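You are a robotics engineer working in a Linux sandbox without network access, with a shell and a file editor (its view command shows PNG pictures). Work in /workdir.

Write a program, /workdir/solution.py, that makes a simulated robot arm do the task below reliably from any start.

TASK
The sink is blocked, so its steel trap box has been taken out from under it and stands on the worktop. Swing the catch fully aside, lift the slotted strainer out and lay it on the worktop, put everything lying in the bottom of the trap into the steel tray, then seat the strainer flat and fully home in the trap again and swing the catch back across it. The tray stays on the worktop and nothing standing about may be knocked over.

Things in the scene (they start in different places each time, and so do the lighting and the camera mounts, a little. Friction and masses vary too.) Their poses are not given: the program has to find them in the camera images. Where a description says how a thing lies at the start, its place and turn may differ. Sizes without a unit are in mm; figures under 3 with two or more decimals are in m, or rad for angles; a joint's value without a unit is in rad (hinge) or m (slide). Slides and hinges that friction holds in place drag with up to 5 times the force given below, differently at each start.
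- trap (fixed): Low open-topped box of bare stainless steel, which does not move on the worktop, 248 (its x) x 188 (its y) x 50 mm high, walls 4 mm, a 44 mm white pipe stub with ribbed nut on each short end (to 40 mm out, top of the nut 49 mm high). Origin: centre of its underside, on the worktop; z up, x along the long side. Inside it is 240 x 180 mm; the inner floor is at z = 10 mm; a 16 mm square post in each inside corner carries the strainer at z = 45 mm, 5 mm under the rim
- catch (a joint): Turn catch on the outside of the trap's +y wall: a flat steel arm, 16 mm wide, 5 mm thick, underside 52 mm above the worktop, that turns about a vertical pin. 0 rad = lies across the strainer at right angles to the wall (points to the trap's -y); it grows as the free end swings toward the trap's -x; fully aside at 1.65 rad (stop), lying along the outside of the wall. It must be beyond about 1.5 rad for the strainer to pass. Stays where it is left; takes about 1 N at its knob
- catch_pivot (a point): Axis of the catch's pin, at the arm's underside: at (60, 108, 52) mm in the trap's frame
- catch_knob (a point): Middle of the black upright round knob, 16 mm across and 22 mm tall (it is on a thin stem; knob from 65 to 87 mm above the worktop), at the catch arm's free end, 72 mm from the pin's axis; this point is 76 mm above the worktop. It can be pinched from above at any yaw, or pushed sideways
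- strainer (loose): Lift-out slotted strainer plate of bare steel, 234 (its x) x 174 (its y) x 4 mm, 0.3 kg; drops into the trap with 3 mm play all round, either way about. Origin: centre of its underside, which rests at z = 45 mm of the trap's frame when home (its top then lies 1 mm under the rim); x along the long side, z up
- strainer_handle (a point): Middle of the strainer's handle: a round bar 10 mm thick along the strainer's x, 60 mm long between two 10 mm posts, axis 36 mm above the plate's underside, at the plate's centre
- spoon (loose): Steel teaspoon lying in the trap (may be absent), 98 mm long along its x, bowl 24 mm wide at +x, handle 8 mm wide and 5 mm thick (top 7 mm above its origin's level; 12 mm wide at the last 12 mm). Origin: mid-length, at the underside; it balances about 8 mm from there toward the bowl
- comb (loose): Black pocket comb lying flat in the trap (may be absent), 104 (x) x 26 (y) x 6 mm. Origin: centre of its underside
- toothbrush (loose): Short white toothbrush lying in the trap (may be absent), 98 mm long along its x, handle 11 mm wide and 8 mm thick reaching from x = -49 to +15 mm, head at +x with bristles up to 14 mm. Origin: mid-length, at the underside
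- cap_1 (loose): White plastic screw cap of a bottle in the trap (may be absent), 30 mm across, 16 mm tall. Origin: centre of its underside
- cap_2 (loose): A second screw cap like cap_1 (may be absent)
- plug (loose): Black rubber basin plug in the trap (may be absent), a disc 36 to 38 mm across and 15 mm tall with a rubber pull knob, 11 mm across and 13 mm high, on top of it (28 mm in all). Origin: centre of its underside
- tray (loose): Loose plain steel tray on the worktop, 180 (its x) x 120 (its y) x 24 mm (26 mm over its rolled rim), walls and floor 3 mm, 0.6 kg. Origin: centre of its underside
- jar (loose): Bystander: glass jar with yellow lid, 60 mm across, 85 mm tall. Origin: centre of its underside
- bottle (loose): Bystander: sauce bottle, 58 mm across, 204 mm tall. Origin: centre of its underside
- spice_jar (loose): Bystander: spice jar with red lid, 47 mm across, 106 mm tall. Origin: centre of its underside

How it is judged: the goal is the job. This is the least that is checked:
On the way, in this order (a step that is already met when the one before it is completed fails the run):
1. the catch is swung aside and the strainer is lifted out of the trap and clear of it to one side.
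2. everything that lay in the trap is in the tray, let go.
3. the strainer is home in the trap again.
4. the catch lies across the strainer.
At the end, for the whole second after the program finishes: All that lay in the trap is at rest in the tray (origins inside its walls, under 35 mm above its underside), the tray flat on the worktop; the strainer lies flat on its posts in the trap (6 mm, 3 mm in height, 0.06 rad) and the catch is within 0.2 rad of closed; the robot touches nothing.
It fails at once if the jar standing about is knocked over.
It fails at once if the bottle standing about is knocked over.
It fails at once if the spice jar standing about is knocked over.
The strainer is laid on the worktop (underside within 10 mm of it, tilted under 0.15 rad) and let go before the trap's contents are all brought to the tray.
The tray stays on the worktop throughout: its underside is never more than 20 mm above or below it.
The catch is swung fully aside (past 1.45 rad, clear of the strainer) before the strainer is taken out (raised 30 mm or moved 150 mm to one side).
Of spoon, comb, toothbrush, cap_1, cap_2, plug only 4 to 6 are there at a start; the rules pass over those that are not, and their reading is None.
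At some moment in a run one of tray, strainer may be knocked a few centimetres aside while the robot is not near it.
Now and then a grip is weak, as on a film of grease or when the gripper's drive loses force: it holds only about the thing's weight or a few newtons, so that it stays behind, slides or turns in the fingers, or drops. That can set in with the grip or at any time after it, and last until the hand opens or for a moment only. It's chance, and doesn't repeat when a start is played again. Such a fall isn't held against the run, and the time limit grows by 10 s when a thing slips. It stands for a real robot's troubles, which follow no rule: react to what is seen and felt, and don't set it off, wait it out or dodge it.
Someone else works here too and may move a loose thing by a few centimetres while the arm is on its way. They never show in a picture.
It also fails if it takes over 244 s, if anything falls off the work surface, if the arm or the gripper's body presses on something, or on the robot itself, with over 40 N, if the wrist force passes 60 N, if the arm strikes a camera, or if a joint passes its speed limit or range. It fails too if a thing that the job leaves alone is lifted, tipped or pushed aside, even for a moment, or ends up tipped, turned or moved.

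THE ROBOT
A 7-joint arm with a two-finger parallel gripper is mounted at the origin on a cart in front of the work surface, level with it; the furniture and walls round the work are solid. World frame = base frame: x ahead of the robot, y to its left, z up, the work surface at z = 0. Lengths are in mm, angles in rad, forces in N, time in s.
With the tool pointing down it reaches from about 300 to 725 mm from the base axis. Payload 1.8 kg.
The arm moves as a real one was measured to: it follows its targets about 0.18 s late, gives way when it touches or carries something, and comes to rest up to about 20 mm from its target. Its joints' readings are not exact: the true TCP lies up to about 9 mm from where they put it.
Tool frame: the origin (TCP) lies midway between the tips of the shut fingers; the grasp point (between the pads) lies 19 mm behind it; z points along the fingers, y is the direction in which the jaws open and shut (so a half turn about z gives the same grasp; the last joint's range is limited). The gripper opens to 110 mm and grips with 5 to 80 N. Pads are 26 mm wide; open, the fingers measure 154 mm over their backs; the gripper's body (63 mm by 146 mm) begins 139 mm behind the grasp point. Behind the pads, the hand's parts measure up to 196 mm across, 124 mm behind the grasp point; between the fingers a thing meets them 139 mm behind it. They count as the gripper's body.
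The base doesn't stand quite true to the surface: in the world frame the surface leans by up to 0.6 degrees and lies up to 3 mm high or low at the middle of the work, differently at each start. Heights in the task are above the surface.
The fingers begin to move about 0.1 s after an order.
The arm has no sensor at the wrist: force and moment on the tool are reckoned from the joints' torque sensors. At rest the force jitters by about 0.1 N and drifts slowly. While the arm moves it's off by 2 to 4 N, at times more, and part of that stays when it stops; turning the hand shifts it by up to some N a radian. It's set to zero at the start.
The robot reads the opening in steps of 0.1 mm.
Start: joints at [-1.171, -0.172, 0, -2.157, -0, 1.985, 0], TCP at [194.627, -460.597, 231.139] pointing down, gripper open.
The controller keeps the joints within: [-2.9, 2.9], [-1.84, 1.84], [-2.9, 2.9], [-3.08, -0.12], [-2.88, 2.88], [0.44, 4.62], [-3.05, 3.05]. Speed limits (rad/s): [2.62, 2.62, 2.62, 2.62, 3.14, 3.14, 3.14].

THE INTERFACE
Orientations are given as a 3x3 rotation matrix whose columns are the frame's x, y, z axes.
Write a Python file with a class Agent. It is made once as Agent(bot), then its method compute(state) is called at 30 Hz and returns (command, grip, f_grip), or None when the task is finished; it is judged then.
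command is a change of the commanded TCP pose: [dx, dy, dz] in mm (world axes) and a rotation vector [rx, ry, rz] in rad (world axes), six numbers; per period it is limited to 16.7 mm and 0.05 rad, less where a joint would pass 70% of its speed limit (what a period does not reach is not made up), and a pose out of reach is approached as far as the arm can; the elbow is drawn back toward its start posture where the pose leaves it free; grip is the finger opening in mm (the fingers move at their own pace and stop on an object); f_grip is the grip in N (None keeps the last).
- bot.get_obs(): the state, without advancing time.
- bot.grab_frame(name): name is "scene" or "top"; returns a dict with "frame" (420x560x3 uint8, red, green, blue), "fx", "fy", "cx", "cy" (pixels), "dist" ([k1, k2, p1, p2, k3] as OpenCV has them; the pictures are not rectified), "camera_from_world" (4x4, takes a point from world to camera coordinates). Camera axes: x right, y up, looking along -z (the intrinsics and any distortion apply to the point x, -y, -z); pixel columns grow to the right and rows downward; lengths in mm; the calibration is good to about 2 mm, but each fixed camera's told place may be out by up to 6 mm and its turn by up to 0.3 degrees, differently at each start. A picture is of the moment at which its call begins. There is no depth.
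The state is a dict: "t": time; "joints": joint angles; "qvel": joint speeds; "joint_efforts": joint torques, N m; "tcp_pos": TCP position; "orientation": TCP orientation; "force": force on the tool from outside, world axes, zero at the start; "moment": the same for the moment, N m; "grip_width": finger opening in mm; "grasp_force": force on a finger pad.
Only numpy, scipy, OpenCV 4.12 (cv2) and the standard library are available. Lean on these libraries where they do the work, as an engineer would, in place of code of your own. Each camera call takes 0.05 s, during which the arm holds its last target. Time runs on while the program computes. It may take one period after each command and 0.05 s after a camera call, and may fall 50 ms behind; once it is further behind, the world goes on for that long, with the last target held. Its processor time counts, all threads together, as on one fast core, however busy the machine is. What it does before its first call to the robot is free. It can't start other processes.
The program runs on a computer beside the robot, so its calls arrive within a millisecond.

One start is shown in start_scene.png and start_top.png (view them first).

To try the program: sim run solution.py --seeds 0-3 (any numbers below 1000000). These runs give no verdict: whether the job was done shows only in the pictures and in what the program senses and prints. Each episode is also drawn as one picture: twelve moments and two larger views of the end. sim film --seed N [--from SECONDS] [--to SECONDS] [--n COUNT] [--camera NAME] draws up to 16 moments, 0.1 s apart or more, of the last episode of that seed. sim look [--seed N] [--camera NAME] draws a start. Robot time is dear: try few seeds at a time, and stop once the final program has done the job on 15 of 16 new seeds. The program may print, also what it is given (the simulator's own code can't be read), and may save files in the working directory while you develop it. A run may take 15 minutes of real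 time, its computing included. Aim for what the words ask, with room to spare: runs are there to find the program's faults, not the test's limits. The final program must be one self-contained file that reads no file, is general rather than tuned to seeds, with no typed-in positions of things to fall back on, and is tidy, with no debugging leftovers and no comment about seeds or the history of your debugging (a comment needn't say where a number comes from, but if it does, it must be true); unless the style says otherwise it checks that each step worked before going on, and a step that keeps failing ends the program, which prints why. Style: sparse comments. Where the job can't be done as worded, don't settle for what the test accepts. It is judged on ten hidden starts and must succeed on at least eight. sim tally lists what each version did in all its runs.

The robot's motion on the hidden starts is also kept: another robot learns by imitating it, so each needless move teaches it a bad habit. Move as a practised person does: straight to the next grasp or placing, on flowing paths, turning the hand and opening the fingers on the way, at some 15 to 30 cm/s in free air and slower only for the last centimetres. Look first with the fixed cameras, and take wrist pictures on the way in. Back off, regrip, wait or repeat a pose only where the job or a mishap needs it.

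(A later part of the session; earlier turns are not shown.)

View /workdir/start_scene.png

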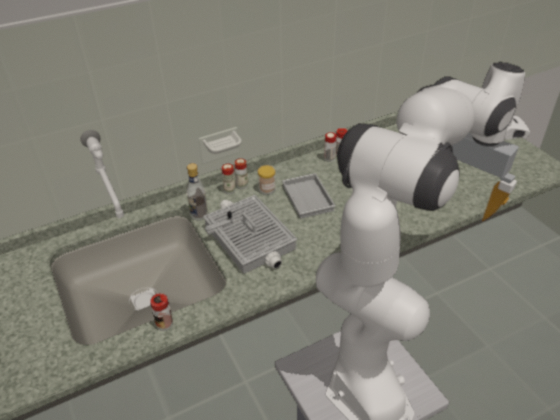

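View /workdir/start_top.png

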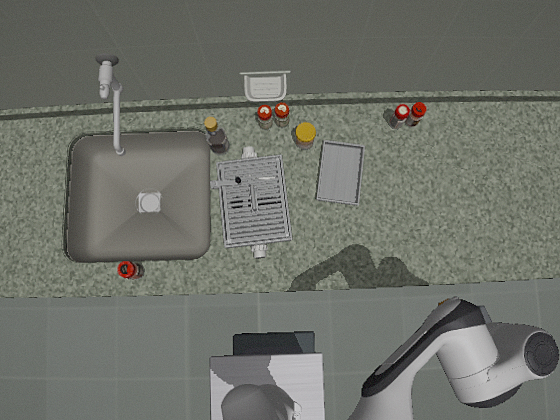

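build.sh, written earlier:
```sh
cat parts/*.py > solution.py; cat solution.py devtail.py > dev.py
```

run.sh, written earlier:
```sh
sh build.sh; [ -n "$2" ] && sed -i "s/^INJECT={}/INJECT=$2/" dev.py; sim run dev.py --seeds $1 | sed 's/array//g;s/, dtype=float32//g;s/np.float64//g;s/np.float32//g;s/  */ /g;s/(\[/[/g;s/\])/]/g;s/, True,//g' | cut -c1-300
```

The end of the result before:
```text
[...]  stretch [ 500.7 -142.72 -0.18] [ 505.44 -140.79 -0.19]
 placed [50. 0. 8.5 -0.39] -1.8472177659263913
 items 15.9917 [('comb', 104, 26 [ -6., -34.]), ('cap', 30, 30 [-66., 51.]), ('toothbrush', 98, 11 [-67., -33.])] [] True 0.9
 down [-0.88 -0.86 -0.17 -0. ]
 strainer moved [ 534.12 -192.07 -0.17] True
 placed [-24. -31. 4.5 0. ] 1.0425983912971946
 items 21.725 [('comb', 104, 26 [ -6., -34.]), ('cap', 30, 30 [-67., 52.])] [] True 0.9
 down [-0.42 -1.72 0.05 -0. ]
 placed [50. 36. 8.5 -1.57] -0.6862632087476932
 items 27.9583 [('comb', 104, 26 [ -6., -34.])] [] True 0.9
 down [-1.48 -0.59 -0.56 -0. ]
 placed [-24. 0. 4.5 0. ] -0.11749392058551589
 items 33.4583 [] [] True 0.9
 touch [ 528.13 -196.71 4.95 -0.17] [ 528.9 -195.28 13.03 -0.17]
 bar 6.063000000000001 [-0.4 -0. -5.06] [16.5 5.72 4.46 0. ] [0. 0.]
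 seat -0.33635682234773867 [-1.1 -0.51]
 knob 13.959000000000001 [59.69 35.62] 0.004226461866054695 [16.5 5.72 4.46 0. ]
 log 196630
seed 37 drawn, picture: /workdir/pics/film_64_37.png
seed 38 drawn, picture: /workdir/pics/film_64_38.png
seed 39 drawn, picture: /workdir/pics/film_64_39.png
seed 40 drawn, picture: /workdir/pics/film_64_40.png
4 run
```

```bash
cd /workdir && ls && wc -l parts/* && cat parts/a_geometry.py parts/b_vision.py
```

```bash
cd /workdir && cat parts/b_witems.py parts/cc_plans.py
```

```bash
cd /workdir && cat parts/c_scene.py
```

```bash
cd /workdir && cat parts/d_arm.py; cat devtail.py run.sh build.sh ed.py
```

```bash
cd /workdir && head -c 29000 parts/e_agent.py
```

```bash
cd /workdir && tail -c +29001 parts/e_agent.py
```

```text
allit.sh
build.sh
dev.py
devtail.py
ed.py
ends.py
exp1.pkl
exp1.py
fit1.py
fit2.py
fit3.py
fit4.py
logs
looks
model.py
p.npy
parts
pics
pics.py
plant.py
plot.py
probe.py
replay.py
run.sh
show.py
solution.py
start_scene.png
start_top.png
starts
t1.py
t10.py
t11.py
t12.py
t13.py
t14.py
t15.py
t16.py
t2.py
t3.py
t4.py
t5.py
t6.py
t7.py
t8.py
t9.py
vis0.py
  160 parts/a_geometry.py
  238 parts/b_vision.py
  181 parts/b_witems.py
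  278 parts/c_scene.py
   73 parts/cc_plans.py
  179 parts/d_arm.py
  610 parts/e_agent.py
 1719 total
"""Empties the sink trap into the tray and closes it up again.

Poses are [x, y, yaw] (things) or [x, y, z, yaw] (the hand, pointing down), in mm and rad, in the
world as the top camera sees it, with the worktop at z = 0. The arm's readings are tied to that
frame by seeing the fingers in the scene camera and by touching the strainer.
"""
from dataclasses import dataclass, replace

import cv2
import numpy as np
from scipy.optimize import least_squares
from scipy.spatial.transform import Rotation
from scipy.special import ndtr

cv2.setNumThreads(1)

TRAP, TRAP_INSIDE, RIM, FLOOR = (248, 188), (240, 180), 50, 10
POSTS = np.array([[sx * 112, sy * 82] for sx in (-1, 1) for sy in (-1, 1)])
PLATE, PLATE_THICK, SEAT, BAR, BAR_HEIGHT = (234, 174), 4, 45, 10, 36
TRAY, TRAY_RIM, TRAY_FLOOR = (180, 120), 26, 3
PIVOT, CATCH_ARM, CATCH_ASIDE = np.array([60, 108]), 72, 1.65
KNOB, KNOB_MIDDLE, KNOB_TOP = 16, 76, 87
ITEM_SIZE = {"spoon": (98, 9), "comb": (104, 26), "toothbrush": (98, 11), "cap": (30, 30), "plug": (37, 37)}
ITEM_HEIGHT = {"spoon": 7, "comb": 6, "toothbrush": 14, "cap": 16, "plug": 28}
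ITEM_SEEN_AT = {"spoon": 4, "comb": 3, "toothbrush": 6, "cap": 11, "plug": 9}
BLACK, WHITE = ("plug", "comb"), ("cap", "toothbrush")
PAD = 26
LIP = 2.5  # overhang of the rolled rims, as it shows in the pictures


class Retry(Exception):
    """A step was broken off and is to be begun again."""


class Mishap(Retry):
    """A step went wrong, and things may no longer lie where they did."""


class Failure(Exception):
    """The job cannot go on."""


def turn(yaw):
    c, s = np.cos(yaw), np.sin(yaw)
    return np.array([[c, -s], [s, c]])


def to_world(pose, points):
    return np.asarray(points) @ turn(pose[-1]).T + pose[:2]


def to_local(pose, points):
    return (np.asarray(points) - pose[:2]) @ turn(pose[-1])


def at_height(points, z):
    points = np.asarray(points, float)
    return np.concatenate([points, np.broadcast_to(z, points.shape[:-1])[..., None]], -1)


def nearest_turn(yaw, to):
    """The angle equal to yaw, but for half turns, that is closest to `to`."""
    return to + (yaw - to + np.pi / 2) % np.pi - np.pi / 2


def hand_rotation(yaw, tilt):
    return Rotation.from_euler("ZXY", [yaw, np.pi + tilt[0], -tilt[1]])


def tilt_to_reach(pose):
    """Beyond the upright hand's reach the fingers are pointed outward: angles about the hand's x and y."""
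    radius = np.linalg.norm(pose[:2])
    x, y = pose[:2] @ turn(pose[3]) / radius
    return np.array([y, -x]) * (min(radius - 750, 165) / 300 if radius > 775 else 0)


def rectangle(pose, size):
    return to_world(pose, np.array([[1, 1], [-1, 1], [-1, -1], [1, -1]]) * size / 2)


def box(pose, size, bottom, top, lip=0):
    return np.vstack([at_height(rectangle(pose, size), bottom),
                      at_height(rectangle(pose, np.add(size, 2 * lip)), top)])


def rectangle_gap(points, size):
    """Signed distance from points, given in a rectangle's own frame, to that rectangle."""
    d = np.abs(points) - np.asarray(size) / 2
    return np.linalg.norm(np.maximum(d, 0), axis=-1) + np.minimum(d.max(-1), 0)


def knob_place(trap, angle):
    angle = np.asarray(angle)
    return to_world(trap, PIVOT - CATCH_ARM * np.stack([np.sin(angle), np.cos(angle)], -1))


def finger_thickness(height):
    return np.interp(height, [0, 40, 90], [1.1, 21.7, 39])


def walls(pose, size, top):
    """A box's walls as a row of upright cylinders [x, y, radius, top]."""
    corners = rectangle(pose, np.subtract(size, 2))
    points = np.vstack([np.linspace(a, b, int(np.linalg.norm(b - a) / 12), endpoint=False)
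                        for a, b in zip(corners, np.roll(corners, 1, 0))])
    return np.column_stack([points, np.tile([3, top], (len(points), 1))])


def clearance(poses, opening, cylinders, load=None):
    """The gap between the hand, with its load, and each cylinder; one row per hand pose."""
    levels = [0, 8, 16, 24, 32, 42, 55, 75, 95]
    parts = [((PAD, opening + 2 * finger_thickness(top)), bottom) for bottom, top in zip(levels, levels[1:])]
    parts += [((44, opening + 86), 95), ((63, 146), 158)]
    if load is not None:
        parts.append((load, -4))
    poses = np.reshape(poses, (-1, 1, 4))
    dx, dy = np.moveaxis(cylinders[:, :2] - poses[..., :2], -1, 0)
    c, s = np.cos(poses[..., 3]), np.sin(poses[..., 3])
    x, y, above = np.abs(c * dx + s * dy), np.abs(c * dy - s * dx), poses[..., 2] - cylinders[:, 3]
    gap = np.full(x.shape, np.inf)
    for (length, width), bottom in parts:
        u, v = x - length / 2, y - width / 2
        beside = np.sqrt(np.maximum(u, 0) ** 2 + np.maximum(v, 0) ** 2) + np.minimum(np.maximum(u, v), 0)
        gap = np.minimum(gap, np.maximum(beside - cylinders[:, 2], above + bottom))
    return gap


def reachable_yaw(yaw, now, place):
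    """The hand's yaw, but for half turns, that needs least turning and suits the last joint's range."""
    middle = np.arctan2(place[1], place[0])
    return nearest_turn(yaw, np.clip(now, middle - 1.05, middle + 1.05))


def link_frames(joints):
    links = [(0, 333, 0), (0, 0, -1), (0, 316, 1), (82.5, 0, 1), (-82.5, 384, -1), (0, 0, 1), (88, 0, 1)]
    frames = [np.eye(4)]
    for (a, d, twist), q in zip(links, joints):
        c, s, flat = np.cos(q), np.sin(q), 1 - abs(twist)
        frames.append(frames[-1] @ [[c, -s, 0, a], [s * flat, c * flat, -twist, -d * twist],
                                    [s * twist, c * twist, flat, d * flat], [0, 0, 0, 1]])
    return np.array(frames[1:])


def jacobian(frames, point):
    axes = frames[:, :3, 2]
    return np.hstack([np.cross(axes, point - frames[:, :3, 3]), axes]).T


ARM_BALLS = {
    0: [(0, 0, -100, 110), (0, 0, 0, 135)],
    2: [(0, 0, -160, 80), (0, 0, -80, 80), (40, 0, -20, 90)],
    3: [(0, 0, -55, 75), (0, 0, 0, 80), (0, 0, 55, 75), (-55, 55, 20, 80)],
    4: [(0, 0, -270, 72), (0, 10, -220, 72), (0, 45, -170, 62), (0, 70, -120, 55), (0, 75, -60, 60),
        (0, 70, 0, 65), (0, 0, 0, 68)],
    6: [(0, 0, -55, 60), (0, 0, 0, 60), (0, 0, 60, 60), (45, 45, 85, 50), (45, -45, 85, 50)],
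}
HAND_BALLS = {6: [(0, 48, 150, 55), (0, -48, 150, 55), (0, 48, 200, 50), (0, -48, 200, 50),
                  (0, 30, 260, 40), (0, -30, 260, 40), (0, 0, 315, 42)]}


class Grid:
    """A raster on a level plane; columns run along the pose's x and rows along its y."""

    def __init__(self, pose, size, cell):
        self.cell = cell
        self.shape = int(size[1] / cell) + 1, int(size[0] / cell) + 1
        self.axes = turn(pose[-1]) * cell
        self.origin = pose[:2] - self.axes @ (np.array(self.shape[::-1]) - 1) / 2

    def world(self, cells):
        return np.asarray(cells) @ self.axes.T + self.origin

    def cells(self, points):
        return (np.asarray(points) - self.origin) @ self.axes / self.cell ** 2

    def points(self):
        return self.world(np.dstack(np.indices(self.shape)[::-1]))

    def warp(self, source):
        """The affine map from this grid's cells to those of another."""
        return np.column_stack([source.axes.T @ self.axes / source.cell ** 2, source.cells(self.origin)])

    def polygon(self, points):
        mask = np.zeros(self.shape, np.uint8)
        hull = cv2.convexHull(np.round(self.cells(points) * 16).astype(np.int32))
        return cv2.fillConvexPoly(mask, hull, 1, shift=4) > 0


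WORKTOP = Grid(np.array([520, 0, 0]), (720, 1800), 4)


class View:
    """One picture, its camera, and the arm's state when it was taken."""

    def __init__(self, shot, state):
        self.state = state
        self.image = shot["frame"].astype(np.float32)
        self.matrix = np.array([[shot["fx"], 0, shot["cx"]], [0, shot["fy"], shot["cy"]], [0, 0, 1]])
        self.dist = np.asarray(shot["dist"], float)
        pose = np.diag([1, -1, -1]) @ np.asarray(shot["camera_from_world"])[:3]
        self.rotation, self.eye = pose[:, :3], -pose[:, :3].T @ pose[:, 3]
        # Blue over green tells steel from the worktop, in light and in shadow alike.
        smooth = cv2.GaussianBlur(self.image, (3, 3), 0.6) + 3
        self.blueness = cv2.log(smooth[..., 2] / smooth[..., 1])
        self.grey = cv2.cvtColor(self.image, cv2.COLOR_RGB2GRAY)
        self.behind_arm = self.silhouette(ARM_BALLS)
        self.hidden = self.behind_arm | self.silhouette(HAND_BALLS)

    def silhouette(self, balls):
        """Where the robot is in the picture, given balls [x, y, z, radius] that cover its links."""
        frames = link_frames(self.state["joints"])
        balls = np.array([(*(frames[i] @ [x, y, z, 1])[:3], r) for i in balls for x, y, z, r in balls[i]])
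        radii = balls[:, 3] * self.matrix[0, 0] / ((balls[:, :3] - self.eye) @ self.rotation[2])
        mask = np.zeros(self.grey.shape, np.uint8)
        for pixel, radius in zip(self.project(balls[:, :3]), radii):
            cv2.circle(mask, np.round(pixel).astype(int).tolist(), int(radius + 1.5), 1, -1)
        return mask

    def across(self, point):
        """Two unit vectors at right angles to the line of sight."""
        return np.linalg.svd((point - self.eye)[None])[2][1:]

    def project(self, points):
        seen = (np.reshape(points, (-1, 3)) - self.eye) @ self.rotation.T
        return cv2.projectPoints(seen, np.zeros(3), np.zeros(3), self.matrix, self.dist)[0][:, 0]

    def locate(self, pixel, z):
        ray = cv2.undistortPoints(np.array([[pixel]], float), self.matrix, self.dist)[0, 0]
        return self.cast(self.eye + np.append(ray, 1) @ self.rotation, z)

    def cast(self, points, z):
        """Where the lines of sight through the points meet the level z."""
        rays = points - self.eye
        return self.eye[:2] + rays[..., :2] * (z - self.eye[2]) / rays[..., 2:]

    def rectify(self, image, grid, z, outside=0, how=cv2.INTER_LINEAR):
        plane = np.vstack([np.column_stack([grid.axes, grid.origin]), [0, 0, z]])
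        plane[:, 2] -= self.eye
        maps = cv2.initUndistortRectifyMap(self.matrix, self.dist, np.linalg.inv(self.rotation @ plane),
                                           np.eye(3), grid.shape[::-1], cv2.CV_32FC1)
        return cv2.remap(image, *maps, how, borderValue=outside)


def sample(image, pixels):
    return cv2.remap(image, pixels.astype(np.float32), None, cv2.INTER_LINEAR, borderMode=cv2.BORDER_REPLICATE)


def distance(mask):
    return cv2.distanceTransform(mask.astype(np.uint8), cv2.DIST_L2, 5)


def fit_outline(view, feature, solids, guess, spread, contrast, reaches, hidden=None):
    """Fits the outlines of convex solids(parameters) to the places where `feature` drops.

    Returns the parameters, their standard errors and the share of the outline that was found.
    """
    value = guess = np.array(guess, float)
    spread = np.array(spread, float)
    for reach in reaches:
        corners = solids(value)
        count = corners.shape[1]
        pixels = view.project(corners)
        mix, normals = [], []
        for first in range(0, len(pixels), count):
            hull = cv2.convexHull(pixels[first:first + count].astype(np.float32), returnPoints=False)[:, 0] + first
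            for a, b in zip(hull, np.roll(hull, -1)):
                edge = pixels[b] - pixels[a]
                length = np.hypot(*edge)
                along = np.arange(1.5, length - 1.5, 1.5) / length
                weights = np.zeros((len(along), len(pixels)))
                weights[:, a], weights[:, b] = 1 - along, along
                mix.append(weights)
                normals.append(np.tile([edge[1] / length, -edge[0] / length], (len(along), 1)))
        mix, normals = np.vstack(mix), np.vstack(normals)
        points = view.project(mix @ corners.reshape(-1, 3))
        steps = np.arange(-reach - 1.5, reach + 1.6, 0.25)
        lines = points[:, None] + steps[:, None] * normals[:, None]
        profile = sample(feature, lines)
        drop = cv2.GaussianBlur(profile[:, :-12] - profile[:, 12:], (13, 1), 2.5)
        best = drop.argmax(1)
        found = (drop.max(1) > contrast) & (best > 0) & (best < drop.shape[1] - 1)
        if hidden is not None:
            found &= ~sample(hidden, lines).any(1)
        miss = steps[6:-6][best[found]]
        slopes = np.column_stack([
            ((mix @ (view.project(solids(value + d)) - pixels)) * normals).sum(1)[found] * 100
            for d in np.diag(spread) / 100])
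        start = (value - guess) / spread
        weight = np.ones(len(miss))
        for _ in range(6):
            information = slopes.T @ (slopes * weight[:, None]) + np.eye(len(value))
            step = np.linalg.solve(information, slopes.T @ (weight * miss) - start)
            weight = 1 / (1 + ((slopes @ step - miss) / (0.2 * reach + 0.4)) ** 2) ** 2
        value = value + step * spread
    return value, spread * np.sqrt(np.diag(np.linalg.inv(information))), (weight > 0.3).sum() / len(points)


def best_rectangle(evidence, size, near=None, reach=120):
    """The pose of the rectangle on WORKTOP that holds most evidence, and the mean it holds."""
    window = round(size[0] / WORKTOP.cell), round(size[1] / WORKTOP.cell)
    if near is None:
        centre, span, yaws = WORKTOP.world(np.array(WORKTOP.shape[::-1]) / 2), 1400, np.arange(0, np.pi, 0.1)
    else:
        centre, span, yaws = near[:2], size[0] + 2 * reach, near[2] + np.arange(-reach, reach + 1, 10) * 0.006
    best = -np.inf, None, 0
    for yaw in yaws:
        grid = Grid(np.append(centre, yaw), (span, span), WORKTOP.cell)
        turned = cv2.warpAffine(evidence, grid.warp(WORKTOP), grid.shape, flags=cv2.WARP_INVERSE_MAP)
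        held = cv2.blur(turned, window)
        if near is None:
            score = held - 0.5 * cv2.blur(turned, (window[0] + 10, window[1] + 10))
        else:
            away = np.hypot(*np.ogrid[-span / 2:span / 2:1j * len(held), -span / 2:span / 2:1j * len(held)])
            score = np.where(away < reach, held - 4e-4 * away - 0.03 * abs(yaw - near[2]), -9)
        _, top, _, cell = cv2.minMaxLoc(score)
        if top > best[0]:
            middle = cell - (1 - np.array(window) % 2) / 2
            best = top, np.append(grid.world(middle), yaw), held[cell[::-1]]
    return best[1:]


def find_knob(view, trap):
    """The catch angle at which the black knob shows, or None."""
    angles = np.arange(-0.3, 1.95, 0.01)
    places = view.project(at_height(knob_place(trap, angles), KNOB_MIDDLE))[None]
    brightest = cv2.GaussianBlur(view.image.max(-1), (0, 0), 1.2)
    spot = sample(brightest, places)[0]
    usual = np.percentile(spot, 70)
    dark = (spot < 0.7 * spot.min() + 0.3 * usual) & (np.abs(angles - angles[spot.argmin()]) < 0.25)
    return angles[dark].mean() if spot.min() < 0.7 * usual else None


def find_bystanders(view):
    """Upright cylinders [x, y, radius, top], from the coloured lids."""
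    hue, saturation, value = cv2.split(cv2.cvtColor(cv2.GaussianBlur(view.image, (3, 3), 0), cv2.COLOR_RGB2HSV))
    vivid = (value > 50) & (view.hidden == 0)
    yellow = vivid & (saturation > 0.42) & (hue > 28) & (hue < 75)
    red = vivid & (saturation > 0.55) & ((hue < 24) | (hue > 340))
    cylinders = []
    for mask in (yellow, red):
        for contour in cv2.findContours(mask.astype(np.uint8), cv2.RETR_EXTERNAL, cv2.CHAIN_APPROX_NONE)[0]:
            hull = cv2.convexHull(contour)
            if cv2.contourArea(hull) < 50:
                continue
            pixel, sides, _ = cv2.minAreaRect(hull)
            width = (min(sides) + 1) * (view.eye[2] - 85) / view.matrix[0, 0]
            if mask is red:
                cylinders.append([*view.locate(pixel, 98), 25, 106])
            elif width > 50:
                cylinders.append([*view.locate(pixel, 80), 31, 85])
            else:
                place = view.locate(pixel, 192)
                cylinders += [[*place, 30, 150], [*place, 19, 204]]
    return np.reshape(cylinders, (-1, 4))


def outside(corners, pixels):
    """Signed distance of pixels from the convex hull of the corners."""
    hull = cv2.convexHull(corners.astype(np.float32))[:, 0]
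    normals = (np.roll(hull, -1, 0) - hull)[:, ::-1] * [1, -1]
    normals /= np.linalg.norm(normals, axis=1, keepdims=True)
    return (pixels @ normals.T - (hull * normals).sum(1)).max(1)


def finger_shift(view, empty):
    """How far, across the line of sight, the open fingers appear from where the joints put them.

    `empty` is an earlier view of the same place. Returns two directions and the shifts, or None.
    """
    state = view.state
    across = view.across(state["tcp_pos"])
    orange, behind = (v.image @ np.float32([1, -0.5, -0.5]) for v in (view, empty))
    behind[empty.hidden > 0] = 0

    def fingers(heights, shift, breadth=PAD - 0.4):
        corners = np.array([[[a * breadth / 2, side * (state["grip_width"] / 2 + back), -h] for h in heights
                             for a in (-1, 1) for back in (1.1, finger_thickness(h) + 0.01)] for side in (-1, 1)])
        return corners @ state["orientation"].T + state["tcp_pos"] + shift @ across

    shift = fit_outline(view, orange, lambda s: fingers((0, 80), s), [0, 0], [12, 12], 14, (7, 4), view.behind_arm)[0]
    pixels = np.mgrid[-32:33, -36:14].reshape(2, -1).T + view.project(fingers([0], shift)).mean(0).round()
    tips, roots = (np.min([outside(view.project(f), pixels) for f in solid], axis=0)
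                   for solid in (fingers((0, 55), shift), fingers((90, 150), shift, 40)))
    pixels = pixels[(tips < 3.5) & (roots > 2)]
    pixels = pixels[sample(view.behind_arm, pixels[None])[0] == 0]
    if len(pixels) < 200:
        return None
    seen, behind = sample(orange, pixels[None])[0], sample(behind, pixels[None])[0]

    def misfit(shift):
        cover = np.minimum(sum(ndtr(-outside(view.project(f), pixels) / 1.05) for f in fingers((0, 40, 90), shift)), 1)
        layers = np.column_stack([cover, 1 - cover, (1 - cover) * behind])
        return layers @ np.linalg.lstsq(layers, seen, rcond=None)[0] - seen

    fit = least_squares(lambda s: misfit(s - 100), shift + 100, loss="soft_l1", f_scale=4, diff_step=1e-3, xtol=3e-4)
    return (across, fit.x - 100) if fit.fun.std() < 0.45 * seen.std() else None
```

```text
@dataclass
class Levels:
    """How bright black rubber, lit steel and the brightest white are in the top camera."""
    black: float
    steel: np.ndarray
    white: np.ndarray

    @property
    def dazzle(self):
        return (self.steel / self.white).max()


@dataclass(eq=False)
class Item:
    kind: str
    pose: np.ndarray  # x along its length
    length: float
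    width: float
    floor: float  # the level it lies on
    whole: bool = True  # seen in full, with room round it

    @property
    def round(self):
        return self.length < 1.15 * self.width

    @property
    def long(self):
        return self.length > 65

    def cylinders(self):
        run = (self.length - self.width) / 2
        along = np.linspace(-run, run, int(run / 5) + 1)
        centres = to_world(self.pose, np.column_stack([along, 0 * along]))
        radii = np.where((self.kind == "spoon") & (along > 30), 12, self.width / 2)
        return np.column_stack([centres, radii, np.full(len(along), self.floor + ITEM_HEIGHT[self.kind])])


def cylinders_of(items):
    return np.vstack([np.zeros((0, 4))] + [item.cylinders() for item in items])


def ball(radius):
    return cv2.getStructuringElement(cv2.MORPH_ELLIPSE, (2 * radius + 1, 2 * radius + 1))


def split_shapes(mask, grid, disc):
    """Poses, lengths and widths of the patches in a mask; discs of that diameter are taken out first."""
    mask = cv2.morphologyEx(mask.astype(np.uint8), cv2.MORPH_OPEN, ball(1))
    shapes = []
    while (depth := distance(mask) * grid.cell).max() > 0.41 * disc:
        cell = cv2.minMaxLoc(depth)[3]
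        core = np.argwhere(depth > 0.5 * depth.max())[:, ::-1]
        centre = core[np.linalg.norm(core - cell, axis=1) * grid.cell < 0.5 * disc].mean(0)
        shapes.append((np.append(grid.world(centre), 0), disc, disc))
        cv2.circle(mask, np.round(centre).astype(int).tolist(), round((disc / 2 + 4) / grid.cell), 0, -1)
    count, labels = cv2.connectedComponents(cv2.dilate(mask, ball(2)))
    for label in range(1, count):
        points = grid.world(np.argwhere((labels == label) & (mask > 0))[:, ::-1])
        if len(points) * grid.cell ** 2 > 300:
            axis = np.linalg.eigh(np.cov(points.T))[1][:, 1]
            pose = np.append(points.mean(0), np.arctan2(axis[1], axis[0]))
            local = to_local(pose, points)
            length = np.ptp(local[:, 0]) + grid.cell
            pose[:2] = to_world(pose, [(local[:, 0].min() + local[:, 0].max()) / 2, 0])
            shapes.append((pose, length, max(len(points) * grid.cell ** 2 / length, 3.46 * local[:, 1].std())))
    return shapes


def ring(grid, radius):
    return np.exp(-((np.hypot(*np.mgrid[-13:14, -13:14]) * grid.cell - radius) / 1.5) ** 2)


def mean_over(image, kernel):
    return cv2.filter2D(image, -1, kernel / kernel.sum(), borderType=cv2.BORDER_CONSTANT)


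def find_spoon(lines, grid, floor, least_ring):
    """Steel on steel shows only by its outline: a ring with two thin dark lines leading off it."""
    bowls = mean_over(lines, ring(grid, 9))
    cells = np.argwhere((bowls > 0.3) & (bowls > cv2.dilate(bowls, ball(4)) - 0.1))
    cells = cells[np.argsort(-bowls[tuple(cells.T)])[:30]]
    if not len(cells):
        return []
    yaws = np.arange(0, 2 * np.pi, 0.03)
    probes = np.array([x + 1j * y for y in (-5, 5, -13, 13) for x in range(-82, -14, 5)]) * np.exp(1j * yaws[:, None])
    probes = np.dstack([probes.real, probes.imag]) @ grid.axes / grid.cell ** 2
    seen = sample(lines, (cells[:, None, None, ::-1] + probes).reshape(len(cells), -1, 2))
    seen = seen.reshape(len(cells), len(yaws), 4, -1).mean(-1)
    rings = bowls[tuple(cells.T)]
    scores = rings[:, None] + 1.5 * (seen[..., :2].mean(-1) - seen[..., 2:].mean(-1))
    i, j = np.unravel_index(scores.argmax(), scores.shape)
    DBG.append(('spoon', rings[i], scores[i, j]))
    if rings[i] < least_ring or scores[i, j] < 0.98:
        return []
    pose = np.append(grid.world(cells[i, ::-1]) - turn(yaws[j]) @ [37, 0], yaws[j])
    return [Item("spoon", pose, *ITEM_SIZE["spoon"], floor, whole=scores[i, j] > 1.3)]


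def crescents(lines, grid, eye):
    """How well each cell fits a cap that shows only by the dark side it turns to the camera."""
    facing = grid.cells(eye[:2]) - np.divide(grid.shape[::-1], 2)
    bearings = np.arctan2(*np.mgrid[-13:14, -13:14]) - np.arctan2(facing[1], facing[0])
    thick = cv2.dilate(lines, ball(1))
    arcs = [mean_over(thick, ring(grid, 15.5) * (np.cos(bearings - side) > 0.87)) for side in (-1.1, 0, 1.1)]
    return (np.min(arcs, axis=0) + np.mean(arcs, axis=0)) / 2 - mean_over(lines, ring(grid, 7))


def make_item(view, kinds, pose, length, width, floor):
    """An item, of the round or the long kind, from a patch measured 8 mm above its floor."""
    kind = kinds[int(length > 48)]
    whole = length > 85 or (length <= 48 and width > 15)
    if whole:
        length, width = ITEM_SIZE[kind]
    place = view.cast(at_height(pose[:2], floor + 8), floor + ITEM_SEEN_AT[kind])
    return Item(kind, np.append(place, pose[2]), length, width, floor, whole)


def white_patches(image, bright, area, cell, levels):
    """White plastic differs from steel in tint or in brightness, except where the steel dazzles the camera."""
    image = cv2.GaussianBlur(image, (0, 0), 1.4)
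    clipped = ((image / levels.white).max(-1) > 0.965) & area
    _, labels, stats, _ = cv2.connectedComponentsWithStats(clipped.astype(np.uint8))
    too_large = clipped & (stats[labels, cv2.CC_STAT_AREA] * cell ** 2 > 2200)
    plain = area & (cv2.dilate(too_large.astype(np.uint8), ball(4)) == 0)
    if plain.mean() < 0.12:
        return np.zeros_like(area)
    tint, shade = np.log((image[..., ::2] + 3) / (image[..., 1:2] + 3)), np.log(image.mean(-1) + 1)
    lit = max(np.log(levels.steel.mean()), np.percentile(shade[area], 85))
    glow = cv2.morphologyEx(shade, cv2.MORPH_TOPHAT, np.ones((25, 25)))
    odd = np.linalg.norm(tint - np.median(tint[plain], axis=0), axis=-1) * np.minimum(bright + 1, 175) / 2.8
    # A patch of light is bright too, but it has the steel's tint and is no brighter than lit steel.
    odd = np.maximum(odd + np.minimum(3.5 * glow, 0.35), np.minimum(25 * np.minimum(glow, shade - lit + 0.01), 2)) * plain
    DBG.append(('odd', odd))
    return odd > np.maximum(1, 0.5 * cv2.dilate(odd, ball(4)))


def find_items(view, grid, area, floor, levels):
    """The things lying on a steel floor, within `area` of the grid."""
    image = view.rectify(view.image, grid, floor + 8)
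    bright = cv2.morphologyEx(cv2.GaussianBlur(image.max(-1), (0, 0), 0.8), cv2.MORPH_OPEN, ball(3))
    lit = max(levels.steel.max(), np.percentile(bright[area], 85))
    black = (bright < 0.73 * levels.black + 0.27 * lit) & area
    black = cv2.morphologyEx(cv2.morphologyEx(black.astype(np.uint8), cv2.MORPH_OPEN, ball(2)), cv2.MORPH_CLOSE, ball(2))
    white = white_patches(image, bright, area & (cv2.dilate(black, ball(3)) == 0), grid.cell, levels)
    shade = np.log(cv2.GaussianBlur(view.grey, (0, 0), 0.55) + 10)
    lines = view.rectify(cv2.morphologyEx(shade, cv2.MORPH_BLACKHAT, np.ones((3, 3))), grid, floor + 4)
    lines = np.clip(lines / 0.05 - 0.15, 0, 1)
    items = [make_item(view, BLACK, *shape, floor) for shape in split_shapes(black, grid, 37)]
    white_items = [make_item(view, WHITE, *shape, floor) for shape in split_shapes(white, grid, 30)]

    def unclaimed(margin=2):
        usable = cv2.erode(area.astype(np.uint8), ball(margin))
        for x, y, radius, _ in cylinders_of(items):
            cv2.circle(usable, np.round(grid.cells([x, y])).astype(int).tolist(), round((radius + 7) / grid.cell), 0, -1)
        return usable

    DBG.append(('m', black, white, None, lines*unclaimed(), cv2.morphologyEx((image / levels.white).max(-1), cv2.MORPH_CLOSE, ball(5)) > 0.8))
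    if levels.dazzle < 0.91:
        items += white_items
        return items + find_spoon(lines * unclaimed(), grid, floor, 0.55)

    # In glare the white things may show by their outlines alone, and tint can mislead.
    outlines = lines * (cv2.morphologyEx((image / levels.white).max(-1), cv2.MORPH_CLOSE, ball(5)) > 0.8)

    def caps(least):
        score = crescents(outlines * unclaimed(), grid, view.eye)
        DBG.append(('cap', score.max()))
        peaks = (score > least) & (score > cv2.dilate(score, ball(12)) - 0.12)
        centres = cv2.connectedComponentsWithStats(cv2.dilate(peaks.astype(np.uint8), ball(5)))[3][1:]
        return [Item("cap", np.append(grid.world(centre), 0), *ITEM_SIZE["cap"], floor) for centre in centres]

    items += [item for item in white_items if item.whole]
    items += find_spoon(lines * unclaimed(), grid, floor, 0.72)
    items += caps(0.85)
    rods = cv2.morphologyEx(((outlines > 0.3) | white) * unclaimed(4), cv2.MORPH_CLOSE, ball(5))
    items += [make_item(view, WHITE, pose, length, width, floor)
              for pose, length, width in split_shapes(rods, grid, np.inf) if 48 < length < 115 and 6 < width < 22]
    return items + caps(0.55)


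DBG = []
@dataclass
class Grasp:
    item: Item
    pose: np.ndarray
    opening: float
    room: float


def nearby(cylinders, place, reach):
    return cylinders[np.linalg.norm(cylinders[:, :2] - place[:2], axis=1) < reach]


def plan_grasp(scene, item, hand):
    """The grasp with room enough for the fingers that needs least turning."""
    if item.long:
        centre = 5 if item.kind == "spoon" else 0
        options = [(centre + shift, 0) for shift in (0, -10, -20, -30) + (() if centre else (10, 20, 30))]
    else:
        options = [(0, change) for change in (np.arange(0, np.pi, np.pi / 16) if item.round else [0])]
    places = to_world(item.pose, [[along, 0] for along, _ in options])
    yaws = [reachable_yaw(item.pose[2] + change, hand[3], item.pose) for _, change in options]
    poses = np.column_stack([at_height(places, item.floor + grip_height(item)), yaws])
    cost = 1.2 * np.abs(poses[:, 3] - hand[3]) + 0.12 * np.abs([along - options[0][0] for along, _ in options])
    # A rim only guides the tapered fingers, so it may come closer than the rest.
    obstacles = [(nearby(scene.fixtures(), item.pose, 110), 2.5), (scene.handle(), 0), (scene.bystanders, -8),
                 (cylinders_of([other for other in scene.items if other is not item]), 0)]
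    best = -np.inf, None
    for play in (10, 8, 6):
        opening = item.width + 2 * play
        room = np.min([clearance(poses, opening, things).min(1, initial=50) + grace for things, grace in obstacles], axis=0)
        score = 2 * np.minimum(room, play) + np.minimum(room, 0) + play - cost
        if score.max() > best[0]:
            best = score.max(), Grasp(item, poses[score.argmax()], opening, room[score.argmax()])
    return best[1]


def grip_height(item):
    """Flat things are taken with the fingertips on the floor."""
    return 0 if item.long else 4


def plan_placing(scene, grasp, opening, blocked):
    """Where the item is to lie and the hand to be, in the tray's frame.

    Long things lie side by side along the tray, the others in a row across its nearer end.
    """
    item, tray = grasp.item, scene.tray
    end = scene.round_end
    if item.long:
        spots = [(-24 * end, y, abs(y) * (0.25 if item.kind == "comb" else -0.25)) for y in (0, -31, 31, -35, 35)]
        turns = [0]
    else:
        spots = [(x * end, y, abs(y) * (0.1 if item.kind == "plug" else -0.1)) for x in (50, 56) for y in (0, -36, 36)]
        turns = np.arange(0, np.pi, np.pi / 8)
    along = to_local(np.append(grasp.pose[:2], grasp.pose[3]), item.pose[:2])[0]
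    rim, others = walls(np.zeros(3), TRAY, TRAY_RIM), cylinders_of(scene.in_tray + blocked)
    lying, hands, costs = [], [], []
    for x, y, cost in spots:
        for change in turns:
            yaw = reachable_yaw(tray[2] + change, grasp.pose[3], tray) - tray[2]
            lying.append(replace(item, pose=np.array([x, y, yaw + item.pose[2] - grasp.pose[3]]), floor=TRAY_FLOOR))
            hands.append([x - along * np.cos(yaw), y - along * np.sin(yaw), TRAY_FLOOR + grip_height(item) + 1.5, yaw])
            body = lying[-1].cylinders()
            apart = np.linalg.norm(body[:, None, :2] - others[:, :2], axis=-1) - body[:, 2:3] - others[:, 2]
            costs.append(cost + 2.5 * abs(yaw + tray[2] - grasp.pose[3]) - 2 * apart.min(initial=3))
    hands = np.array(hands)
    bystanders = np.column_stack([to_local(tray, scene.bystanders[:, :2]), scene.bystanders[:, 2:]])
    room = np.min([clearance(hands, opening, rim).min(1), clearance(hands, opening, others).min(1, initial=50) + 3,
                   clearance(hands, opening, bystanders).min(1, initial=50) - 12], axis=0)
    best = np.argmax(np.minimum(room, 7) - costs)
    return lying[best], hands[best]
```

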